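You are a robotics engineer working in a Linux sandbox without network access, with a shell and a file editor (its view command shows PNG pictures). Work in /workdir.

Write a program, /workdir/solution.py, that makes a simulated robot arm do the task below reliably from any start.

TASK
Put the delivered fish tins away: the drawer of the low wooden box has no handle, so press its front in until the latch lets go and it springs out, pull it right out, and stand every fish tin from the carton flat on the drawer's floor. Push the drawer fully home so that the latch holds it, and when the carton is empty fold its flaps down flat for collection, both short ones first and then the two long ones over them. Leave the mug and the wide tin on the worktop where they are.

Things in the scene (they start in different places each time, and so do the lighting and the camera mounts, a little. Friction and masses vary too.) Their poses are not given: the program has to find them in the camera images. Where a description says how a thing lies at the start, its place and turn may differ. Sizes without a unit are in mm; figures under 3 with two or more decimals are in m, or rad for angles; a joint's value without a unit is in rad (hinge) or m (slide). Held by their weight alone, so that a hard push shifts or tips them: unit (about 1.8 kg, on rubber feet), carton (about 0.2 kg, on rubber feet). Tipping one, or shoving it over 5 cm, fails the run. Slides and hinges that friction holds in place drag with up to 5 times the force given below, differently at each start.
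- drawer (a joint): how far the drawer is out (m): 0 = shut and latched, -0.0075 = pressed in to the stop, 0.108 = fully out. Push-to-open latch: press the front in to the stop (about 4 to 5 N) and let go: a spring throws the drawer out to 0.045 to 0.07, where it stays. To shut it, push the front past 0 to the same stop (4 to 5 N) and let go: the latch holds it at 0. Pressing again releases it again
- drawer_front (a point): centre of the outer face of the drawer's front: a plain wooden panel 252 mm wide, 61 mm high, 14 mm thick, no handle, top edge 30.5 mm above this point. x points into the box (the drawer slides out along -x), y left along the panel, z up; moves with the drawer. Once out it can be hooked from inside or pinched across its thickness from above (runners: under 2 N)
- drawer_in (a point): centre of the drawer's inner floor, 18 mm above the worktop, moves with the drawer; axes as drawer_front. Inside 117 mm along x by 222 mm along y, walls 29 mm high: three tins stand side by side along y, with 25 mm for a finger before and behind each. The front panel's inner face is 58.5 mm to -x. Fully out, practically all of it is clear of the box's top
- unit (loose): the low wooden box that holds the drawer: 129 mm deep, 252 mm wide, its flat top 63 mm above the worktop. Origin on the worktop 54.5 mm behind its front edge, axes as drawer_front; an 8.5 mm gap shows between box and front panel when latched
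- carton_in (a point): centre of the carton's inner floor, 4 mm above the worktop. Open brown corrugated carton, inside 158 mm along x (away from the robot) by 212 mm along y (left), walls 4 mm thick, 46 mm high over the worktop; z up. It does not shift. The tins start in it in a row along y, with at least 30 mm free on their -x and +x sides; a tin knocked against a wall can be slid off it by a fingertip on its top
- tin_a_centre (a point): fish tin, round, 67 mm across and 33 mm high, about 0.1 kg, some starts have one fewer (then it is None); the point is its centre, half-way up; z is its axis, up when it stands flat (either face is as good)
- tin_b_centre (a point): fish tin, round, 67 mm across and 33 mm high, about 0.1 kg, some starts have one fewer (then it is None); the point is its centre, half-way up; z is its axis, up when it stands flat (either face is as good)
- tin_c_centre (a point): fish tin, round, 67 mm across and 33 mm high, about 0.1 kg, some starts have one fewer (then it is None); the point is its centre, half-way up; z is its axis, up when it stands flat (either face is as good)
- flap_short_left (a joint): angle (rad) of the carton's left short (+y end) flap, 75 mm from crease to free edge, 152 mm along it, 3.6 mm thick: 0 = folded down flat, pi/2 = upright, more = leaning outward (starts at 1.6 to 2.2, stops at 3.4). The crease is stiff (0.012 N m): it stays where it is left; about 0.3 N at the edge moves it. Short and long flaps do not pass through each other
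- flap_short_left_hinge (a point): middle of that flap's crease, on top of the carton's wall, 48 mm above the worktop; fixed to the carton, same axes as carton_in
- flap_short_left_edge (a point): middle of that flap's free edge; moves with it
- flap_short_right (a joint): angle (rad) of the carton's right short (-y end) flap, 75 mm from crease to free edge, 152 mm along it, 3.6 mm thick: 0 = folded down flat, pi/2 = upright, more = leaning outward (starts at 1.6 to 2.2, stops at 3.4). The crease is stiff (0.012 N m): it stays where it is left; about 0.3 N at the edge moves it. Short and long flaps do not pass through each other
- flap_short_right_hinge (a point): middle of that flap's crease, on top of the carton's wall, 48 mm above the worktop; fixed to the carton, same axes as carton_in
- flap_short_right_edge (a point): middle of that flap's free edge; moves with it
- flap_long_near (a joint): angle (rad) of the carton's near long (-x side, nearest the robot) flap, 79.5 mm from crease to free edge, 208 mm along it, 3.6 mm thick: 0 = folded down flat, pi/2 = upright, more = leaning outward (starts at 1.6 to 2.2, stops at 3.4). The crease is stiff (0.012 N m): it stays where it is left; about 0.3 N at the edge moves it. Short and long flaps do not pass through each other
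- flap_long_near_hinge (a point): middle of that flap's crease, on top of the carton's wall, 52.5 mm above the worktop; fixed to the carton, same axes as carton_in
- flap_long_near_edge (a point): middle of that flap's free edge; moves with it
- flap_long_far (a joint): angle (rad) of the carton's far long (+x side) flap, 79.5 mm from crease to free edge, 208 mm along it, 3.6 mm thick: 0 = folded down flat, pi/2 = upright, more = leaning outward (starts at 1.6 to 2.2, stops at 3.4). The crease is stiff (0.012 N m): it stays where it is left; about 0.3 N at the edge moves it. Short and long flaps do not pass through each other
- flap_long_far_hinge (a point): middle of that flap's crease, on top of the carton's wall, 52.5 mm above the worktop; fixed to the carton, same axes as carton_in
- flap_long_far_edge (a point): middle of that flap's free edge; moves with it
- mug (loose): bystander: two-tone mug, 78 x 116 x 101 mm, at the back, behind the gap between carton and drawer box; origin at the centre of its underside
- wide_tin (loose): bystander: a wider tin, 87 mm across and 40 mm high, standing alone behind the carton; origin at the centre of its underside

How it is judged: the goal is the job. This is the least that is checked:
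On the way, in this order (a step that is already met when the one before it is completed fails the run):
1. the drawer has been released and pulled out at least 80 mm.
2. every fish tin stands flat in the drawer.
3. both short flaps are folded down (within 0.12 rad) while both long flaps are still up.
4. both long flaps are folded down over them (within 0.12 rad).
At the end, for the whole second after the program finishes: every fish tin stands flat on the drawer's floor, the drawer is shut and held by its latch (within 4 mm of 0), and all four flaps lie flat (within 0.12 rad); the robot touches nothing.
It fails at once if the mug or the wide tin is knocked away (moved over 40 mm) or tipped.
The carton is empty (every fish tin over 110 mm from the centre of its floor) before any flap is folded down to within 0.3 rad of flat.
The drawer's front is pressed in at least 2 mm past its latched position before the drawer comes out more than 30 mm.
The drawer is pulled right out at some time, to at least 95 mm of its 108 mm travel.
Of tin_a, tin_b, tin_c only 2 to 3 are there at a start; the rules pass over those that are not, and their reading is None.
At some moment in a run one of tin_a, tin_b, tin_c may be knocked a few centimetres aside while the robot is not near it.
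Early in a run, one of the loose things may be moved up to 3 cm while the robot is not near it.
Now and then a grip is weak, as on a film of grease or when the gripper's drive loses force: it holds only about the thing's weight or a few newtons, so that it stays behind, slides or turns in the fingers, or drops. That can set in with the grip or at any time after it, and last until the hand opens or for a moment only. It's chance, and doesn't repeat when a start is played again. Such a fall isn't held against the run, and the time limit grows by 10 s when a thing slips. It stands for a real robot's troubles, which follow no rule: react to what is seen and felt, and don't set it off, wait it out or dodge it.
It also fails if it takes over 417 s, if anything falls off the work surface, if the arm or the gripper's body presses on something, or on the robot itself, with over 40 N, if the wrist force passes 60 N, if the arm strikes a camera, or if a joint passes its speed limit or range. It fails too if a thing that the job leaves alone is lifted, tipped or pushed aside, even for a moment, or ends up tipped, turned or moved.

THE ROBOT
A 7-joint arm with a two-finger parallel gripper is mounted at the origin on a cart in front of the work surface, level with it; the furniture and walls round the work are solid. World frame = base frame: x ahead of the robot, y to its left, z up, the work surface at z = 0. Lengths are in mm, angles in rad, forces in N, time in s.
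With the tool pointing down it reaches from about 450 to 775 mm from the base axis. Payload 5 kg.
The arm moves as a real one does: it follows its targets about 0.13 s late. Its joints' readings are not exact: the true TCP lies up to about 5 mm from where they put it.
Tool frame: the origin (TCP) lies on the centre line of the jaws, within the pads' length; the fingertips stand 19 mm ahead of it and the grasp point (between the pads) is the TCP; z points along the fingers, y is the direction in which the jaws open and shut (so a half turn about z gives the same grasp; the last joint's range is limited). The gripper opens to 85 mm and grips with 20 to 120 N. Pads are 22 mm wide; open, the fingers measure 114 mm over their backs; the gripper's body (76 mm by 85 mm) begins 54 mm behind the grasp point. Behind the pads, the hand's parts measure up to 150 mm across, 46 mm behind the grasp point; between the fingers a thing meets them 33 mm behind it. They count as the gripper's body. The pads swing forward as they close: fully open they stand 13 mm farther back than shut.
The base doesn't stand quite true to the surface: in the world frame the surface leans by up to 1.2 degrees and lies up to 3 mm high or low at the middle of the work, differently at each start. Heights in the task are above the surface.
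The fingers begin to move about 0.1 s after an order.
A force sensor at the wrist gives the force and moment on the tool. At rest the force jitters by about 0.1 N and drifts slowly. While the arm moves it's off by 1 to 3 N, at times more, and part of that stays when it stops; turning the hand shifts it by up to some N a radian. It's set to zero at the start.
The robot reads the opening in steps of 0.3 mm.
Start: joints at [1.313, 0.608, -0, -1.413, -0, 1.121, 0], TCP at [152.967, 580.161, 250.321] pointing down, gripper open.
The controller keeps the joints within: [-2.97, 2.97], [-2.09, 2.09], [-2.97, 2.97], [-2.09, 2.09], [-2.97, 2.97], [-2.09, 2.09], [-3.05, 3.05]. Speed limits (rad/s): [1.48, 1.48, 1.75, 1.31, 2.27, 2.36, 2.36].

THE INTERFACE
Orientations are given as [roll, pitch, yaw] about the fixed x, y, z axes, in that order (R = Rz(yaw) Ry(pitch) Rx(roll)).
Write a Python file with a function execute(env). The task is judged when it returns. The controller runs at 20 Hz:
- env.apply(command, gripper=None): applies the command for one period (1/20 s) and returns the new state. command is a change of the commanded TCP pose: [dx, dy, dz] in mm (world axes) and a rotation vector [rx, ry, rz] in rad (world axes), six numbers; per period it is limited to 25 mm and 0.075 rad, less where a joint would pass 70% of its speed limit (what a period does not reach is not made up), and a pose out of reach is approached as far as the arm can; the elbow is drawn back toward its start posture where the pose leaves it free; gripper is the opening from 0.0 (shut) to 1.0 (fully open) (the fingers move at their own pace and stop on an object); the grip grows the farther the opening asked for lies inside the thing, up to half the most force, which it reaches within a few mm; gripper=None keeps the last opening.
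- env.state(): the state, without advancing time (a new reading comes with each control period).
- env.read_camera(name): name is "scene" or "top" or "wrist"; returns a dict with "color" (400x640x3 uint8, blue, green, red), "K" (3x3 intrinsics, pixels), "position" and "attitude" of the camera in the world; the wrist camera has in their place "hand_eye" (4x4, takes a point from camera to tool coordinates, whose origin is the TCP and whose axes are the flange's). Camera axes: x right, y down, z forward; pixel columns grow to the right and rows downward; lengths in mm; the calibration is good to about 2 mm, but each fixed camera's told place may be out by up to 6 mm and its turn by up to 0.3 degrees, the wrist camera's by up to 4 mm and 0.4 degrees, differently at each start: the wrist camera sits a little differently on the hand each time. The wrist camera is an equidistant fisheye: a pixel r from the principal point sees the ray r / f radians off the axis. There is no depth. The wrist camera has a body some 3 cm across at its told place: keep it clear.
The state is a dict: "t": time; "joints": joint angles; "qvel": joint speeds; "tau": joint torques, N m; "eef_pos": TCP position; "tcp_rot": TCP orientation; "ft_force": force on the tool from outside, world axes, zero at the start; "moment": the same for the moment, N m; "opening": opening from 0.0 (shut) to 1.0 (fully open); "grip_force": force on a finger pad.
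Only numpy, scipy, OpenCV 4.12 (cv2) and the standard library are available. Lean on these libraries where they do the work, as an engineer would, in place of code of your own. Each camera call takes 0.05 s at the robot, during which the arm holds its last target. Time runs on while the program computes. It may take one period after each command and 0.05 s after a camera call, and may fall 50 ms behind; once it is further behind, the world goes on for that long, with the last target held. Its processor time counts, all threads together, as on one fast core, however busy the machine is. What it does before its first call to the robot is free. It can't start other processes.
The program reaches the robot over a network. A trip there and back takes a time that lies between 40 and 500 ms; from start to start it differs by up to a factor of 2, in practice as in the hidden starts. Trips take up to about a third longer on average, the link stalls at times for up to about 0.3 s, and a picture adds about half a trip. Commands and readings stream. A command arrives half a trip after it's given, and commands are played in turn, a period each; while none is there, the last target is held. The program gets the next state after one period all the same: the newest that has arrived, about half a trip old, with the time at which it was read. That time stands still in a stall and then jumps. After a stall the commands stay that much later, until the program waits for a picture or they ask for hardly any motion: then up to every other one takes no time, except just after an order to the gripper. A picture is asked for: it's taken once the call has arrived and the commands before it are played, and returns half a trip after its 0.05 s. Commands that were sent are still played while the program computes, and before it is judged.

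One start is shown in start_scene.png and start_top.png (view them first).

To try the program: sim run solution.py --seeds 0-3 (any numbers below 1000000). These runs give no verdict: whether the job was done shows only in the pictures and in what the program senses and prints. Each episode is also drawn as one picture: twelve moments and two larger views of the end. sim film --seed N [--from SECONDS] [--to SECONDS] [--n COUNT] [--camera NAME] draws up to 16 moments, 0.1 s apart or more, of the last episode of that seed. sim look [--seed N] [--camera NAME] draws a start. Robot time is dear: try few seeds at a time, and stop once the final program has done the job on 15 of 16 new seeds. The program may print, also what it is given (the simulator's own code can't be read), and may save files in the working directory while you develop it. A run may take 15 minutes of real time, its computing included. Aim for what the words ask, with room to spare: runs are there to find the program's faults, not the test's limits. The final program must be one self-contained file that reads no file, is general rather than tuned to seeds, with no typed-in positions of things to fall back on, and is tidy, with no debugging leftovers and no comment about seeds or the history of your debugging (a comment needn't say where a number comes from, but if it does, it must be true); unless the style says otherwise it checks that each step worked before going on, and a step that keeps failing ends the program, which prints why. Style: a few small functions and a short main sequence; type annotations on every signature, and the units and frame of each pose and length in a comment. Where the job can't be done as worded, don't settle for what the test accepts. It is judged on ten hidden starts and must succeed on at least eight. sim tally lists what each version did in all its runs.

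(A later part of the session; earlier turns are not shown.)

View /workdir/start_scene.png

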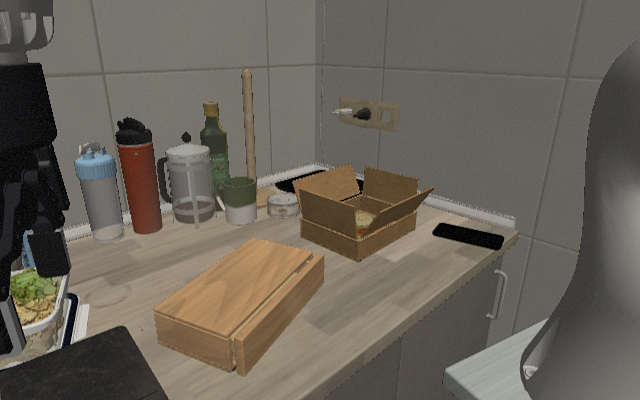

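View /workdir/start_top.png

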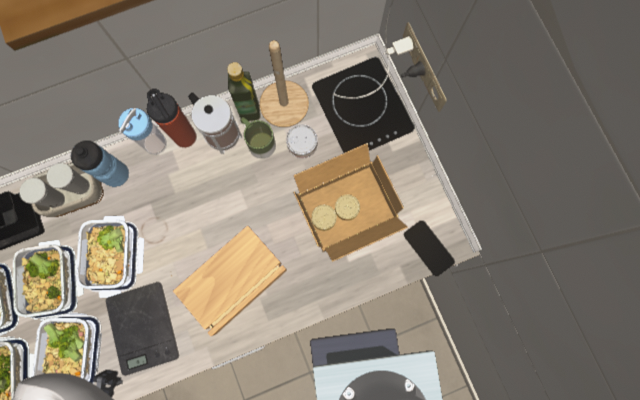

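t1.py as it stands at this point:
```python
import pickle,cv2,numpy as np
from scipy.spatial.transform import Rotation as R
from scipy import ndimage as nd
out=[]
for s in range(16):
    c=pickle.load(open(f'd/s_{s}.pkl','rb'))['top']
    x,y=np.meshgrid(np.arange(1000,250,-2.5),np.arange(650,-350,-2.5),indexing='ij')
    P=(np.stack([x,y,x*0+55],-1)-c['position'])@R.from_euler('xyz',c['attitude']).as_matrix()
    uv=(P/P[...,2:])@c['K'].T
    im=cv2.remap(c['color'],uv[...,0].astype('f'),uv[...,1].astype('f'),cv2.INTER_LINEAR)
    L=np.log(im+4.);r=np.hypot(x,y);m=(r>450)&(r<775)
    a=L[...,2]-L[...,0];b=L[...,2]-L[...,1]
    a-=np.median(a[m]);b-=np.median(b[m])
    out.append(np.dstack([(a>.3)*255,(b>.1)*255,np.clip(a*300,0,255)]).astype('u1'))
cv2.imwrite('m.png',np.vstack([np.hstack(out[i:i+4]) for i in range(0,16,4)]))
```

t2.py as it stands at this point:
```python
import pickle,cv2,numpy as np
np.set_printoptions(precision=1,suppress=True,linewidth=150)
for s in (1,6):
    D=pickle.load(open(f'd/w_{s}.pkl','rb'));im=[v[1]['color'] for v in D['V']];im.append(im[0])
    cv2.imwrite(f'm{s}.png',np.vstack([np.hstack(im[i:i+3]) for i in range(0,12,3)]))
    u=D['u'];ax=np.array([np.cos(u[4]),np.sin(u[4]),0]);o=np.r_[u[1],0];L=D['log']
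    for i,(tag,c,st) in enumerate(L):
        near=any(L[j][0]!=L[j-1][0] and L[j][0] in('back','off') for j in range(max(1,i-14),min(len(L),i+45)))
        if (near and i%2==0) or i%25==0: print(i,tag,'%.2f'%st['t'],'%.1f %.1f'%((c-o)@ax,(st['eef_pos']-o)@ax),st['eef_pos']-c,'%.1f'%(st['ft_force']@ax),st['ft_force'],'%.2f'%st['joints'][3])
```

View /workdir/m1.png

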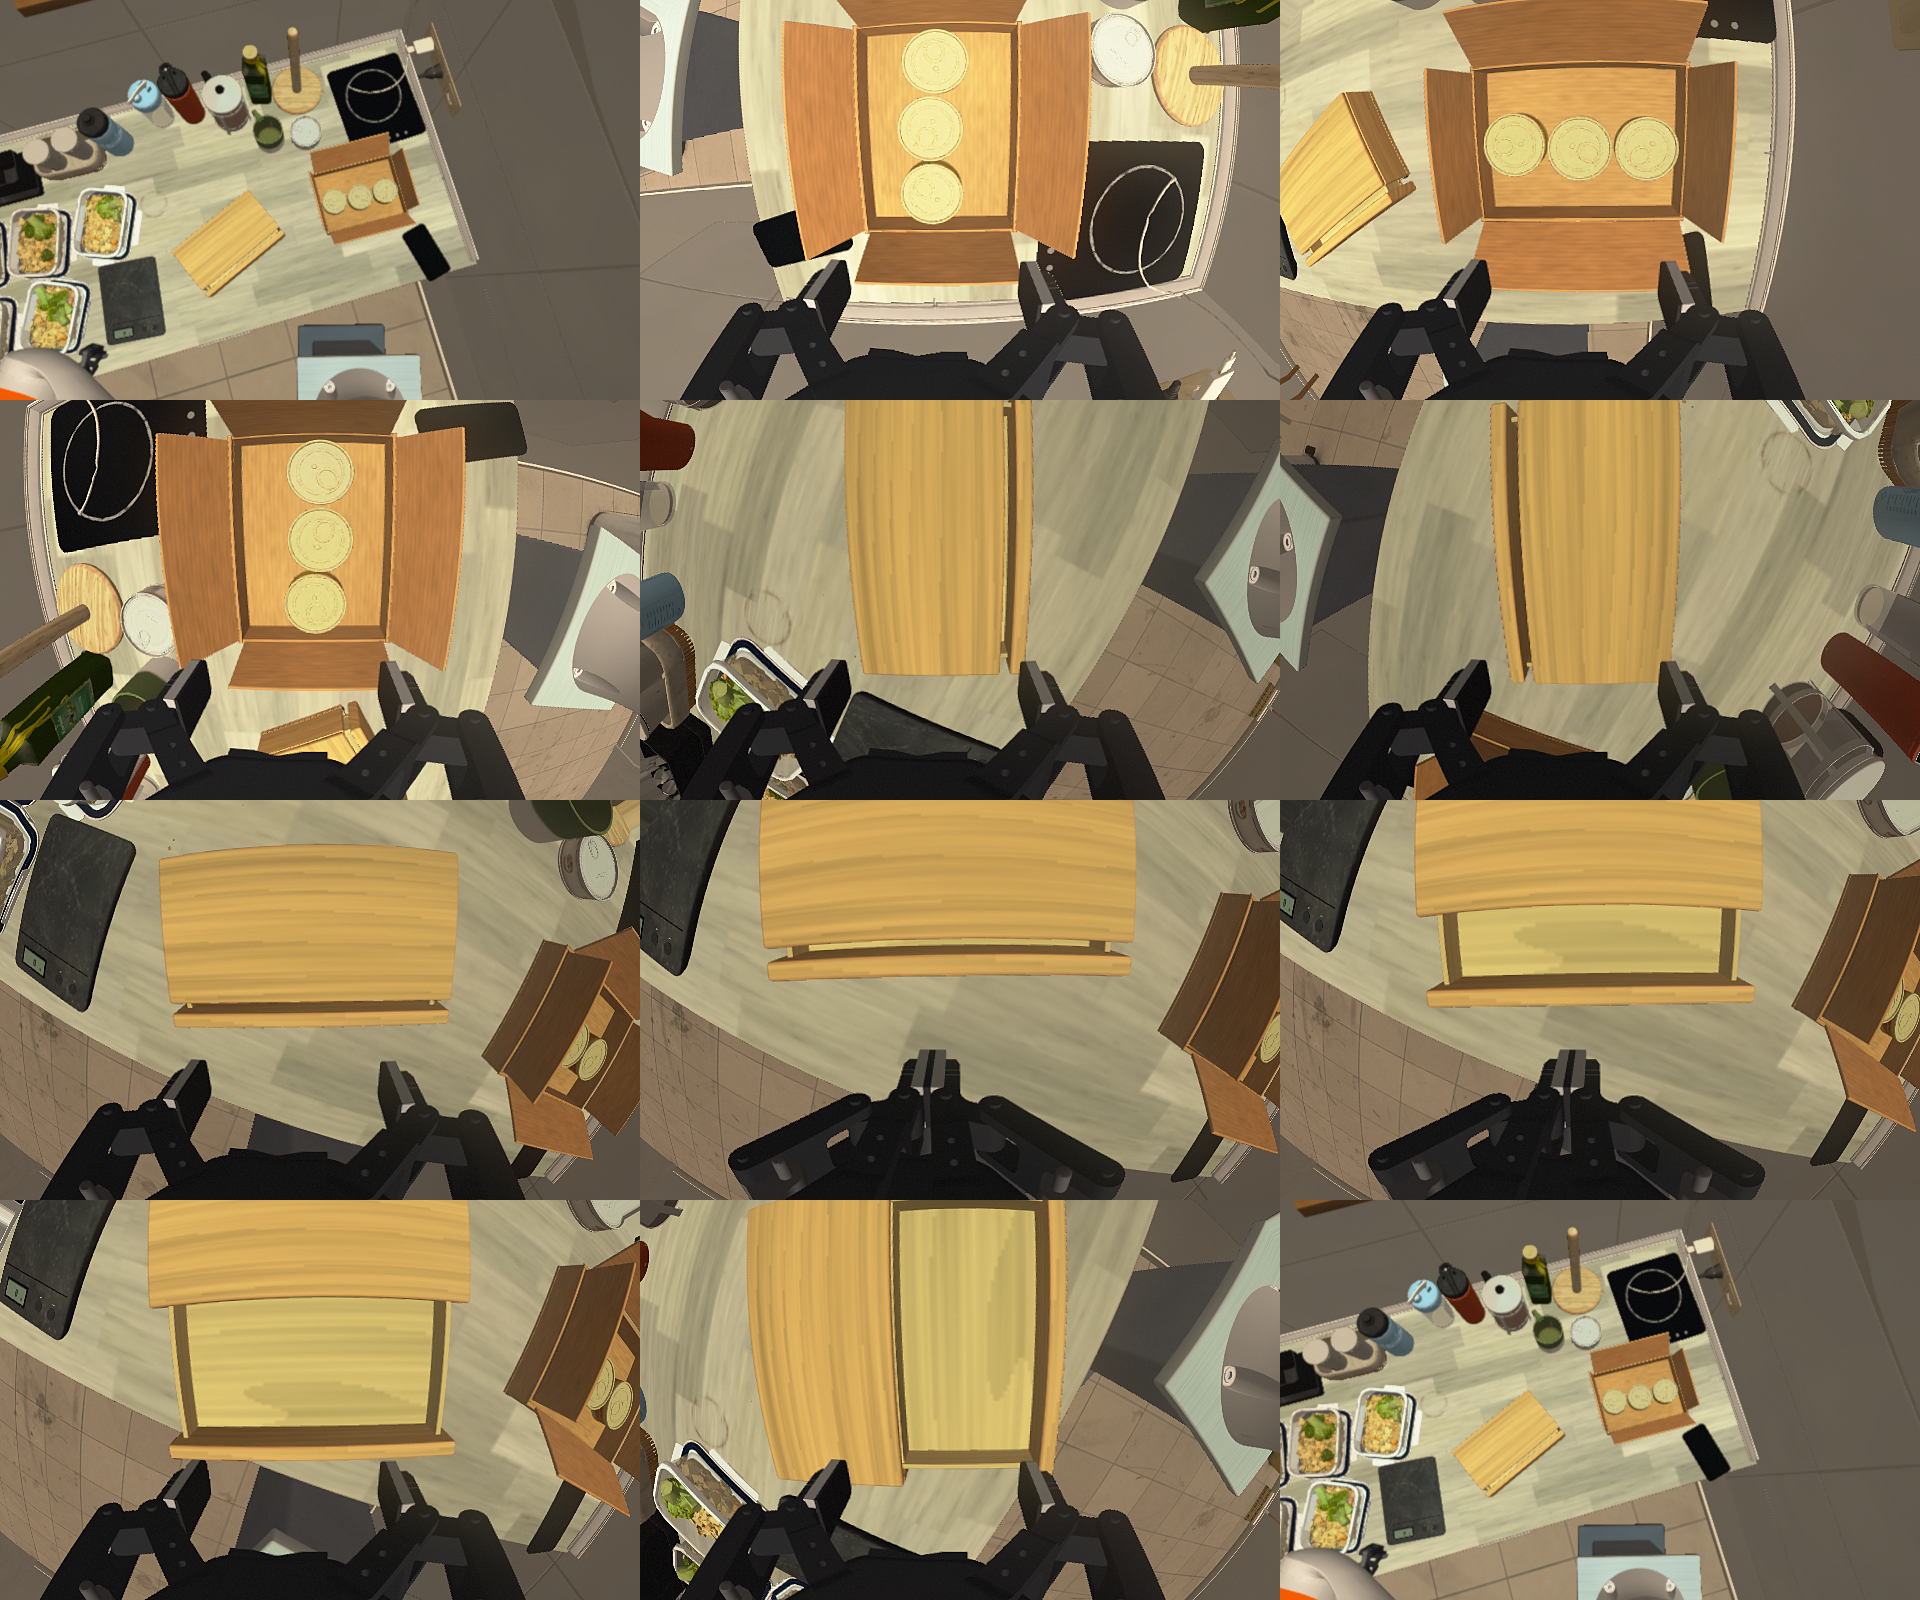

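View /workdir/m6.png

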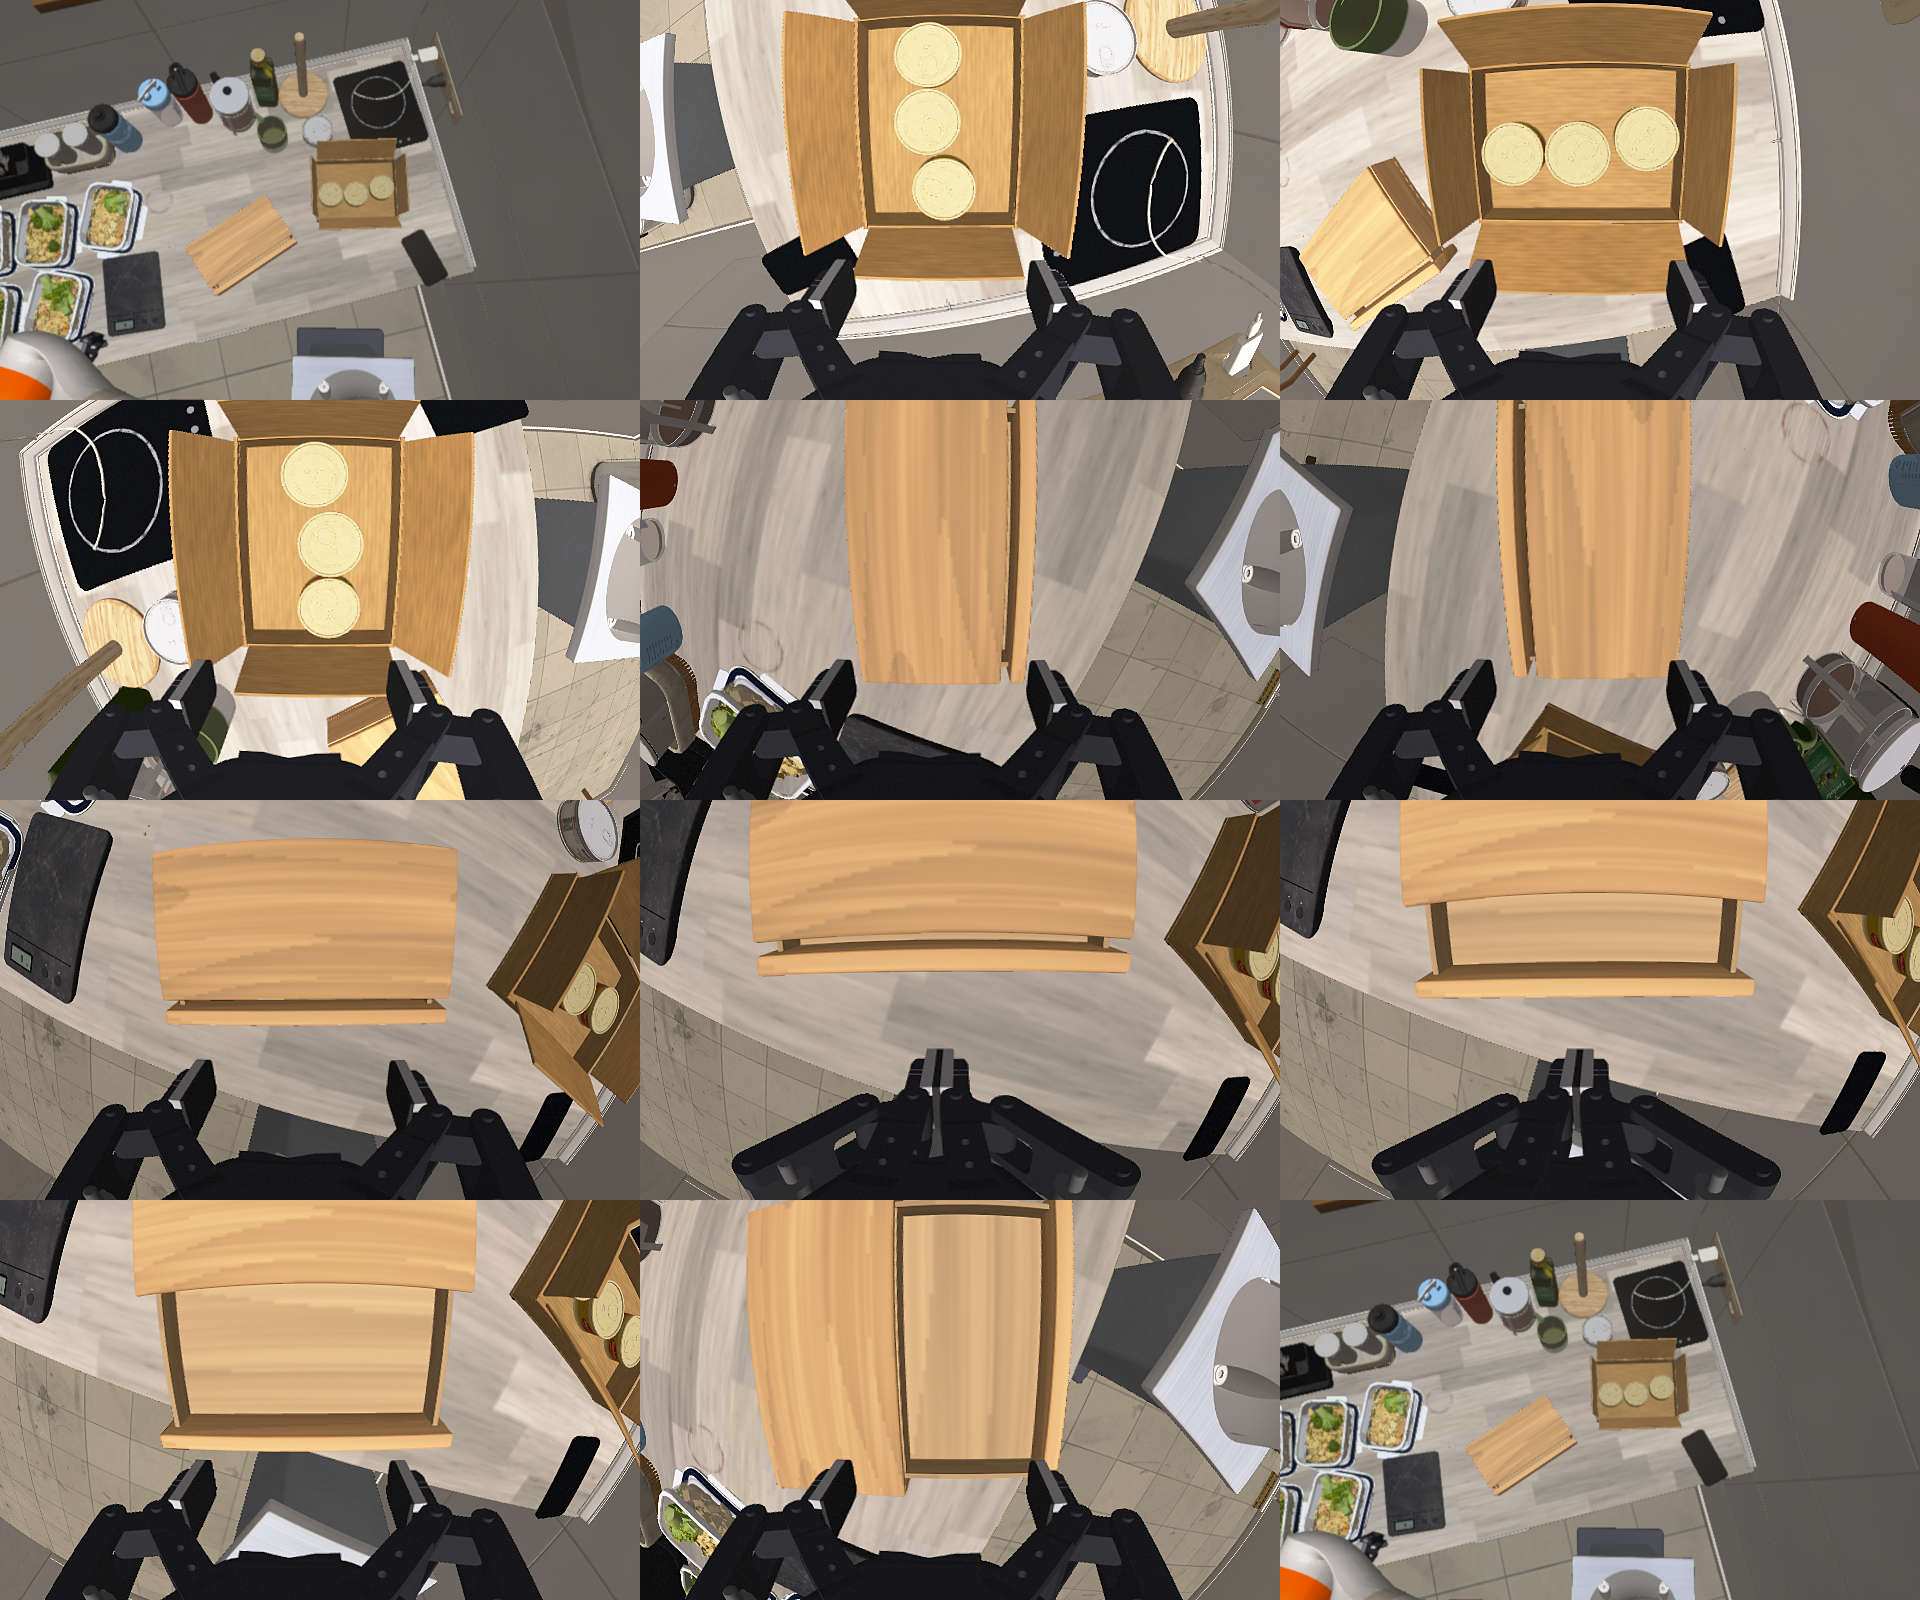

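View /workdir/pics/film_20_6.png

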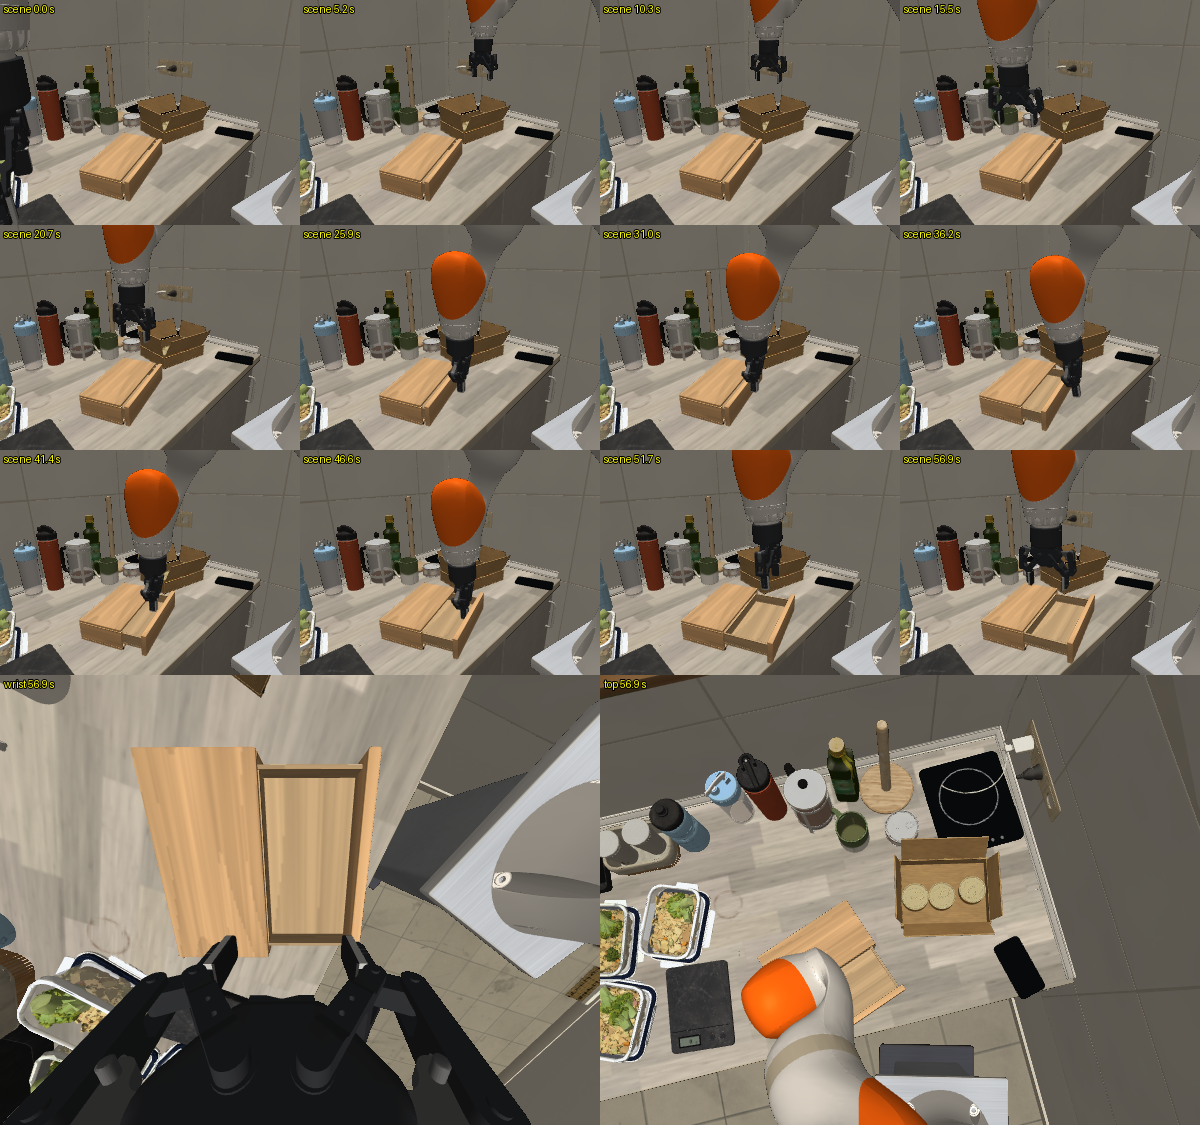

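```bash
cd /workdir; cat > part1.py <<'E'
"""Put the fish tins from the carton into the push-to-open drawer, shut it and fold the carton.

Lengths are in mm, angles in rad, forces in N and times in s. Points are in the world (base) frame
unless a comment names another: "unit frame" and "carton frame" have the task's axes and their
origin on the worktop, at the unit's origin and under the carton's centre.
"""
from __future__ import annotations

from typing import Any, Callable, NamedTuple, Sequence

import cv2
import numpy as np
from scipy import ndimage
from scipy.optimize import least_squares
from scipy.spatial.transform import Rotation

Array = np.ndarray
UP = np.array([0.0, 0.0, 1.0])

TIN_RADIUS, TIN_HEIGHT = 33.5, 33.0  # mm
UNIT_TOP, DRAWER_FLOOR = 63.0, 18.0  # mm, z in the unit frame
PANEL_OUTSIDE, PANEL_INSIDE, DRAWER_MIDDLE, UNIT_FRONT = -77.0, -63.0, -4.5, -54.5  # mm, x in the unit frame, latched
DRAWER_STOP, DRAWER_TRAVEL = -7.5, 108.0  # mm out
CARTON_FLOOR = 4.0  # mm, z in the carton frame
HALF_CARD = 1.8  # mm, half a flap's thickness

# Weights on log(blue, green, red). They sum to zero, so shade drops out and the light's tint is only an offset.
BROWN, GOLD = (-1.0, 0.0, 1.0), (-1.0, 3.0, -2.0)


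class Trouble(Exception):
    """A step did not work."""


class Flap(NamedTuple):
    name: str
    inward: Array  # unit vector from the crease to the carton's middle, carton frame
    hinge: Array  # mm, middle of the crease, carton frame
    length: float  # mm, crease to free edge
    width: float  # mm, along the crease
    clear: float  # rad, from this angle on it is out of the way of the hand


FLAPS = (Flap("left", np.array([0, -1, 0]), np.array([0, 108, 48.0]), 75.0, 152.0, 1.85),
         Flap("right", np.array([0, 1, 0]), np.array([0, -108, 48.0]), 75.0, 152.0, 1.85),
         Flap("far", np.array([-1, 0, 0]), np.array([81, 0, 52.5]), 79.5, 208.0, 2.0),
         Flap("near", np.array([1, 0, 0]), np.array([-81, 0, 52.5]), 79.5, 208.0, 2.0))


# ---------------------------------------------------------------- shapes

# Points along the twelve edges of the unit cube, and the direction of the edge at each.
CUBE_POINTS = np.array([np.roll([t, a, b], axis) for axis in range(3) for a in (0, 1) for b in (0, 1)
                        for t in np.linspace(0.04, 0.96, 14)])
CUBE_TANGENTS = (CUBE_POINTS % 1 > 0).astype(float)


def block(x: Sequence[float], y: Sequence[float], z: Sequence[float]) -> Array:
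    """A cuboid from its ranges (mm): rows are one corner and the three edge vectors."""
    low, high = np.transpose([x, y, z])
    return np.vstack([low, np.diag(high - low)])


class Thing:
    """A shape with parameters q: origin (mm, world), roll, pitch, yaw (rad, world), then its joints."""
    tint = BROWN

    def __init__(self, q: Sequence[float]) -> None:
        self.q = np.array(q, float)

    @property
    def rot(self) -> Rotation:
        return Rotation.from_euler("xyz", self.q[3:6])

    def world(self, local: Any) -> Array:
        return self.q[:3] + self.rot.apply(local)

    def local(self, world: Array) -> Array:
        return self.rot.inv().apply(world - self.q[:3])

    def blocks(self) -> Array:
        """The cuboids it is made of (mm, own frame)."""
        raise NotImplementedError

    def points(self) -> Array:
        """Points on all its edges (mm, world)."""
        return self.world(np.vstack([b[0] + CUBE_POINTS @ b[1:] for b in self.blocks()]))

    def outward(self, eye: Array) -> Array:
        """Per point, the direction (world) out of the outline seen from eye (mm, world); zero off the outline."""
        blocks, eye = self.blocks(), self.local(eye)
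        rays = self.local(self.points()) - eye
        across = np.cross(rays, np.vstack(CUBE_TANGENTS @ blocks[:, 1:]))
        across /= np.linalg.norm(across, axis=1, keepdims=True)
        to_cube = np.linalg.inv(blocks[:, 1:])
        start = (eye - blocks[:, :1]) @ to_cube
        hits = []
        for shift in (-0.2, 0.2):
            slope = (rays + shift * across) @ to_cube + 1e-12
            enter, leave = np.sort([-start / slope, (1 - start) / slope], axis=0)
            hits.append((enter.max(-1) < leave.min(-1)).any(0).astype(int))
        return self.rot.apply(across * (hits[0] - hits[1])[:, None])


class Unit(Thing):
    """The wooden box; q[6] is how far the drawer is out (mm)."""

    def blocks(self) -> Array:
        out = self.q[6]
        return np.array([block((UNIT_FRONT, UNIT_FRONT + 129), (-126, 126), (2, UNIT_TOP)),
                         block((PANEL_OUTSIDE - out, PANEL_INSIDE - out), (-126, 126), (2, UNIT_TOP)),
                         block((PANEL_INSIDE - out, 59 - out), (-116, 116), (13, DRAWER_FLOOR + 29))])

    def floor(self) -> Thing:
        """The frame at the centre of the drawer's floor."""
        return Thing([*self.world([DRAWER_MIDDLE - self.q[6], 0, DRAWER_FLOOR]), *self.q[3:6]])


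class Carton(Thing):
    """The carton; q[6:] are the angles of FLAPS (rad)."""

    def blocks(self) -> Array:
        blocks = [block((-83, 83), (-110, 110), (1, 48))]
        for flap, angle in zip(FLAPS, self.q[6:]):
            along, crease = flap.inward * np.cos(angle) + UP * np.sin(angle), np.cross(flap.inward, UP)
            edges = np.array([flap.length * along, flap.width * crease, 2 * HALF_CARD * np.cross(along, crease)])
            blocks.append(np.vstack([flap.hinge - edges[1:].sum(0) / 2, edges]))
        return np.array(blocks)

    def floor(self) -> Thing:
        """The frame at the centre of the carton's floor."""
        return Thing([*self.world([0, 0, CARTON_FLOOR]), *self.q[3:6]])


class Lid(Thing):
    """The upper face of a fish tin, with the origin at its centre."""
    tint = GOLD
    spokes = np.array([[np.cos(a), np.sin(a), 0] for a in np.linspace(0, 2 * np.pi, 60, endpoint=False)])

    def points(self) -> Array:
        return self.world(TIN_RADIUS * self.spokes)

    def outward(self, eye: Array) -> Array:
        return self.rot.apply(self.spokes)


# ---------------------------------------------------------------- seeing

class View(NamedTuple):
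    image: Array  # log of blue, green, red
    K: Array  # intrinsics, pixels
    eye: Array  # mm, world
    rot: Rotation  # camera to world
    fisheye: bool

    def shifted(self, fix: Array) -> View:
        """The view with its camera moved by fix: mm and a rotation vector in rad, camera frame."""
        return self._replace(eye=self.eye + self.rot.apply(fix[:3]), rot=self.rot * Rotation.from_rotvec(fix[3:]))

    def project(self, points: Array) -> Array:
        """The pixels (column, row) of points (mm, world)."""
        p = (points - self.eye) @ self.rot.as_matrix()
        off_axis = np.linalg.norm(p[..., :2], axis=-1, keepdims=True) + 1e-9
        scale = np.arctan2(off_axis, p[..., 2:]) / off_axis if self.fisheye else 1 / p[..., 2:]
        return p[..., :2] * scale * self.K[0, 0] + self.K[:2, 2]

    def sample(self, pixels: Array, tint: Sequence[float]) -> Array:
        """How strong the tint is at a grid of pixels; NaN outside the picture."""
        return cv2.remap(self.image, pixels.astype(np.float32), None, cv2.INTER_LINEAR, borderValue=[np.nan] * 3) @ tint


def make_view(shot: dict[str, Array], state: dict[str, Any]) -> View:
    """A camera's answer as a View; state places the wrist camera."""
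    image = np.log(shot["color"].astype(np.float32) + 8)
    if "hand_eye" not in shot:
        return View(image, shot["K"], shot["position"], Rotation.from_euler("xyz", shot["attitude"]), False)
    tool, mount = Rotation.from_euler("xyz", state["tcp_rot"]), shot["hand_eye"]
    return View(image, shot["K"], state["eef_pos"] + tool.apply(mount[:3, 3]),
                tool * Rotation.from_matrix(mount[:3, :3]), True)


def match_outline(thing: Thing, view: View, reach: int) -> tuple[Array, Array, Array, Array]:
    """Seek, within reach pixels across the thing's outline, where its tint ends.

    Returns the points' indices, their normals in the picture, the edge pixels and the edges' distances (pixels).
    """
    points, outward = thing.points(), thing.outward(view.eye)
    pixels = view.project(points)
    index = np.flatnonzero(outward.any(1) & np.isfinite(view.sample(pixels[None], thing.tint)[0]))
    if not len(index):
        raise Trouble(f"the {type(thing).__name__.lower()} is out of view")
    pixels = pixels[index]
    normals = view.project((points + outward)[index]) - pixels
    normals /= np.linalg.norm(normals, axis=1, keepdims=True)
    steps = np.arange(-reach - 3, reach + 3.1, 0.25)
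    profiles = view.sample(pixels[:, None] + steps[:, None] * normals[:, None], thing.tint)
    fall = np.nan_to_num(-4 * ndimage.gaussian_filter1d(profiles, 4, order=1, truncate=3))
    best = np.argmax(fall * np.exp(-(steps / reach) ** 2), axis=1)
    found = fall[np.arange(len(best)), best] > 0.025
    return index, normals * found[:, None], pixels + steps[best, None] * normals, np.where(found, steps[best], np.inf)


def fit(thing: Thing, views: Sequence[View], spread: Sequence[float], reaches: Sequence[int] = (50, 30, 15, 8, 4, 3),
        camera_spread: Sequence[float] = (0,) * 6) -> tuple[float, Array]:
    """Move thing.q until its outline lies on the one in the views.

    The spreads say how far each parameter of the thing and of View.shifted may be out (0 = known).
    Returns the share of the outline that was found and the camera's fix.
    """
    prior, scale = np.r_[thing.q, np.zeros(6)], np.r_[spread, camera_spread]
    basis = np.diag(scale)[scale > 0]
    x, fix = np.zeros(len(basis)), np.zeros(6)

    def misfit(x: Array, matches: list[tuple[Array, ...]], noise: float) -> Array:
        q = prior + x @ basis
        points = type(thing)(q[:-6]).points()
        gaps = np.concatenate([((view.shifted(q[-6:]).project(points[index]) - edges) * normals).sum(1)
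                               for view, (index, normals, edges, _) in zip(views, matches)]) / noise
        return np.r_[np.sign(gaps) * np.sqrt(np.log1p(gaps ** 2)), x]  # Cauchy loss, but not on the prior

    for reach in reaches:
        matches = [match_outline(thing, view.shifted(fix), reach) for view in views]
        x = least_squares(misfit, x, args=(matches, reach / 5), method="lm", ftol=1e-3).x
        thing.q, fix = np.split(prior + x @ basis, [-6])
    distances = np.concatenate([match_outline(thing, view.shifted(fix), 4)[3] for view in views])
    return float(np.mean(np.abs(distances) < 1.6)), fix


def ground_plan(view: View, height: float, tint: Sequence[float]) -> tuple[Array, Array]:
    """A 2 mm grid (mm, world) over the arm's range at a height (mm, world), and the tint seen at it."""
    grid = np.stack(np.meshgrid(np.arange(0, 900, 2.0), np.arange(-800, 800, 2.0), height, indexing="ij"), -1)[:, :, 0]
    return grid, view.sample(view.project(grid), tint)


def find_boxes(top: View) -> tuple[Unit, Carton]:
    """Find the unit and the carton from above, as the brown patches of their sizes; both face the robot."""
    grid, brown = ground_plan(top, UNIT_TOP, BROWN)
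    radius = np.linalg.norm(grid[..., :2], axis=-1)
    mask = ndimage.binary_fill_holes(brown > np.nanmedian(brown[(radius > 450) & (radius < 775)]) + 0.28)
    disc = cv2.getStructuringElement(cv2.MORPH_ELLIPSE, (31, 31))
    labels, count = ndimage.label(cv2.morphologyEx(mask.astype(np.uint8), cv2.MORPH_OPEN, disc))
    if count < 2:
        raise Trouble("the top camera does not show both the unit and the carton")
    patches = [cv2.minAreaRect(grid[labels == i + 1][:, :2].astype(np.float32)) for i in range(count)]

    def pose(size: Sequence[float]) -> list[float]:
        (x, y), _, degrees = min(patches, key=lambda patch: np.abs(np.sort(patch[1]) - size).sum())
        turns = np.round((np.radians(degrees) - np.arctan2(y, x)) / (np.pi / 2))
        return [x, y, 0, 0, 0, np.radians(degrees) - turns * np.pi / 2]

    unit, carton = Unit(pose((155, 252)) + [0]), Carton(pose((245, 260)) + [1.9] * 4)
    for thing, joints in ((unit, [0]), (carton, [0.3] * 4)):
        if fit(thing, [top], [20, 20, 0, 0, 0, 0.1, *joints], (12, 8, 4, 3))[0] < 0.5:
            raise Trouble(f"the top camera does not show the {type(thing).__name__.lower()}")
    return unit, carton
E
cat > t3.py <<'E'
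import pickle,time
from part1 import *
np.set_printoptions(precision=3,suppress=True,linewidth=170)
def draw(v,*th):
    im=cv2.resize(np.clip(np.exp(v.image)-8,0,255).astype('u1'),None,fx=2,fy=2)
    for t in th:
        for p in v.project(t.points()[t.outward(v.eye).any(1)]): cv2.circle(im,tuple(np.round(p*2+.5).astype(int).tolist()),1,(255,0,0),-1)
    return im
if __name__=='__main__':
  for s in range(16):
    D=pickle.load(open(f'd/s_{s}.pkl','rb'));t=time.time();v=make_view(D['top'],None);u,c=find_boxes(v);print(s,u.q,c.q,fit(u,[v],[1]*7,())[0],fit(c,[v],[1]*10,())[0],time.time()-t)
  for s in (1,6):
    D=pickle.load(open(f'd/w_{s}.pkl','rb'));V=[make_view(v[1],v[2]) for v in D['V']]
    u,c=find_boxes(V[0]);print(u.q,c.q);cs=[3,3,3,.005,.005,.005]
    t=time.time();sh,fix=fit(u,V[4:8],[20,20,5,.02,.02,.1,2],camera_spread=cs);print(sh,fix,u.q,time.time()-t)
    c2=Carton(c.q);sh,f2=fit(c2,V[1:4],[20,20,5,.02,.02,.1]+[.3]*4,camera_spread=cs);print(sh,f2,c2.q)
    V=[v.shifted(fix) for v in V]
    for vs in (V[1:2],V[2:3],V[3:4],V[1:4]):
        c2=Carton(c.q);t=time.time();print(fit(c2,vs,[20,20,5,.02,.02,.1]+[.3]*4)[0],c2.q,time.time()-t)
    ims=[draw(V[1],c2),draw(V[2],c2),draw(V[4],u),draw(V[7],u)]
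    for i,d in ((4,0),(5,0),(6,0),(7,0),(8,55),(9,100),(10,100)):
        u2=Unit(np.r_[u.q[:6],d]);print(fit(u2,V[i:i+1],[20,20,5,0,0,.1,30])[0],u2.q)
        if i>8: ims.append(draw(V[i],u2,c2))
    cv2.imwrite(f'm{s}.png',np.vstack([np.hstack(ims[i:i+2]) for i in (0,2,4)]))
E
OMP_NUM_THREADS=1 python3 t3.py
```

View /workdir/m1.png

```text
0 [557.765 411.689   0.      0.      0.      0.668   0.   ] [549.53   25.209   0.      0.      0.      0.255   1.727   1.67    2.136   2.1  ] 0.9852941176470589 0.9923954372623575 0.8425395488739014
1 [444.364 339.289   0.      0.      0.      0.672   0.   ] [567.627  -6.329   0.      0.      0.      0.235   1.705   1.801   2.129   2.044] 0.9934640522875817 0.9957446808510638 0.604933500289917
2 [518.41  395.788   0.      0.      0.      0.593   0.   ] [548.492  39.347   0.      0.      0.      0.467   1.686   1.743   2.104   2.007] 0.9793103448275862 0.984251968503937 0.43999338150024414
3 [536.336 410.265   0.      0.      0.      0.645   0.   ] [562.719  61.087   0.      0.      0.     -0.072   1.685   1.815   2.049   2.059] 0.9710144927536232 0.9887640449438202 0.3734586238861084
4 [533.76  420.77    0.      0.      0.      0.571   0.   ] [542.631  62.924   0.      0.      0.      0.367   1.818   1.678   2.078   1.98 ] 0.9855072463768116 0.9827586206896551 0.3987612724304199
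5 [431.156 333.313   0.      0.      0.      0.588   0.   ] [564.043 -14.9     0.      0.      0.      0.004   1.627   1.734   2.028   2.072] 0.98989898989899 0.9791666666666666 0.41449475288391113
6 [437.97  302.277   0.      0.      0.      0.61    0.   ] [595.421  -2.709   0.      0.      0.      0.052   1.732   1.783   1.987   2.028] 0.9933774834437086 0.9930795847750865 0.38118696212768555
7 [562.62  408.47    0.      0.      0.      0.587   0.   ] [595.966   9.763   0.      0.      0.      0.126   1.625   1.608   1.691   2.388] 0.9726027397260274 0.7436823104693141 0.6879575252532959
8 [509.221 377.698   0.      0.      0.      0.68    0.   ] [587.226 -28.534   0.      0.      0.     -0.041   1.675   1.61    2.075   1.959] 0.9854014598540146 0.9596774193548387 0.43751049041748047
9 [558.76  414.391   0.      0.      0.      0.672   0.   ] [567.464  13.067   0.      0.      0.      0.19    1.84    1.807   2.09    2.1  ] 0.9774436090225563 0.9925373134328358 0.36444520950317383
10 [441.695 319.194   0.      0.      0.      0.562   0.   ] [571.267  -6.922   0.      0.      0.     -0.263   1.765   1.698   2.057   2.119] 1.0 0.9962825278810409 0.38988780975341797
11 [521.982 412.255   0.      0.      0.      0.598   0.   ] [532.586  59.847   0.      0.      0.     -0.121   1.713   1.634   1.976   2.082] 0.9645390070921985 0.9962121212121212 0.37754178047180176
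12 [421.575 356.738   0.      0.      0.      0.556   0.   ] [558.042 -27.109   0.      0.      0.      0.3     1.696   1.818   2.079   2.061] 0.9829545454545454 0.9642857142857143 0.4210231304168701
13 [551.183 361.208   0.      0.      0.      0.698   0.   ] [546.28   12.553   0.      0.      0.      0.388   1.796   1.68    1.975   2.034] 0.9925925925925926 0.9921568627450981 0.393324613571167
14 [509.635 356.432   0.      0.      0.      0.585   0.   ] [590.937   5.842   0.      0.      0.      0.182   1.446   1.663   1.85    2.223] 0.9777777777777777 0.7488372093023256 0.39583683013916016
15 [561.357 356.008   0.      0.      0.      0.551   0.   ] [573.314   1.37    0.      0.      0.      0.133   1.822   1.775   2.027   2.07 ] 0.9777777777777777 0.9726962457337884 0.38033032417297363
[444.364 339.289   0.      0.      0.      0.672   0.   ] [567.627  -6.329   0.      0.      0.      0.235   1.705   1.801   2.129   2.044]
0.9648093841642229 [ 1.967 -1.764  0.02   0.004  0.002  0.007] [447.401 335.305   1.58    0.015   0.003   0.682   0.916] 0.3624403476715088
0.9316596931659693 [ 2.202 -1.858 -0.348  0.003  0.002  0.001] [572.943 -10.656   0.713   0.003   0.013   0.243   1.732   1.829   2.119   2.085]
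0.9237668161434978 [572.777 -10.002   0.645   0.01    0.01    0.237   1.755   1.829   2.121   2.076] 0.3063983917236328
0.9152542372881356 [573.761 -10.246  -0.036   0.002   0.008   0.237   1.727   1.829   2.118   2.973] 0.33496546745300293
0.9606986899563319 [572.919 -11.177   0.597  -0.002   0.014   0.237   1.73    1.849   2.119   2.08 ] 0.4290659427642822
0.9275766016713092 [573.127 -10.579   0.334   0.002   0.013   0.237   1.729   1.826   2.115   2.087] 0.5100040435791016
0.9411764705882353 [446.932 335.693   0.492   0.015   0.003   0.684   1.261]
0.9560439560439561 [447.971 334.955   0.973   0.015   0.003   0.68    1.342]
1.0 [447.506 335.574   1.341   0.015   0.003   0.681   0.822]
0.9647058823529412 [447.637 335.521   1.924   0.015   0.003   0.68    0.779]
0.9906542056074766 [448.216 335.696   2.047   0.015   0.003   0.681  47.972]
0.9917355371900827 [444.997 333.021   2.33    0.015   0.003   0.682 109.141]
0.7045454545454546 [444.095 333.433   0.807   0.015   0.003   0.679 108.86 ]
[437.97  302.277   0.      0.      0.      0.61    0.   ] [595.421  -2.709   0.      0.      0.      0.052   1.732   1.783   1.987   2.028]
0.9780564263322884 [-2.244 -0.608  1.972  0.004  0.003  0.006] [438.396 306.269   5.762   0.009  -0.001   0.614   0.648] 0.3935856819152832
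0.8746594005449592 [-2.432 -1.081  1.012  0.002  0.005  0.002] [596.575   1.243   3.607   0.005   0.013   0.055   1.747   1.799   1.978   2.062]
0.9817351598173516 [596.611   1.533   2.974   0.012   0.015   0.049   1.796   1.798   1.975   2.063] 0.2746734619140625
0.904 [597.253   1.432   2.755   0.002   0.007   0.05    1.742   1.799   1.977   2.992] 0.3178553581237793
0.8 [596.351   1.081   2.447   0.004   0.015   0.05    1.75    1.809   1.983   2.063] 0.3830907344818115
0.8719346049046321 [596.692   1.32    2.776   0.005   0.012   0.05    1.746   1.799   1.978   2.062] 0.5615730285644531
0.96 [437.838 308.035   3.197   0.009  -0.001   0.616   1.926]
0.9305555555555556 [440.487 304.826   2.617   0.009  -0.001   0.611   2.604]
0.99 [438.533 306.411   5.348   0.009  -0.001   0.614   1.044]
0.9634146341463414 [438.58  306.515   5.932   0.009  -0.001   0.614   0.931]
0.9222222222222223 [438.937 306.449   6.138   0.009  -0.001   0.614  47.126]
1.0 [434.394 302.953   6.399   0.009  -0.001   0.615 109.12 ]
0.6605504587155964 [433.516 305.185   3.646   0.009  -0.001   0.61  109.939]
```

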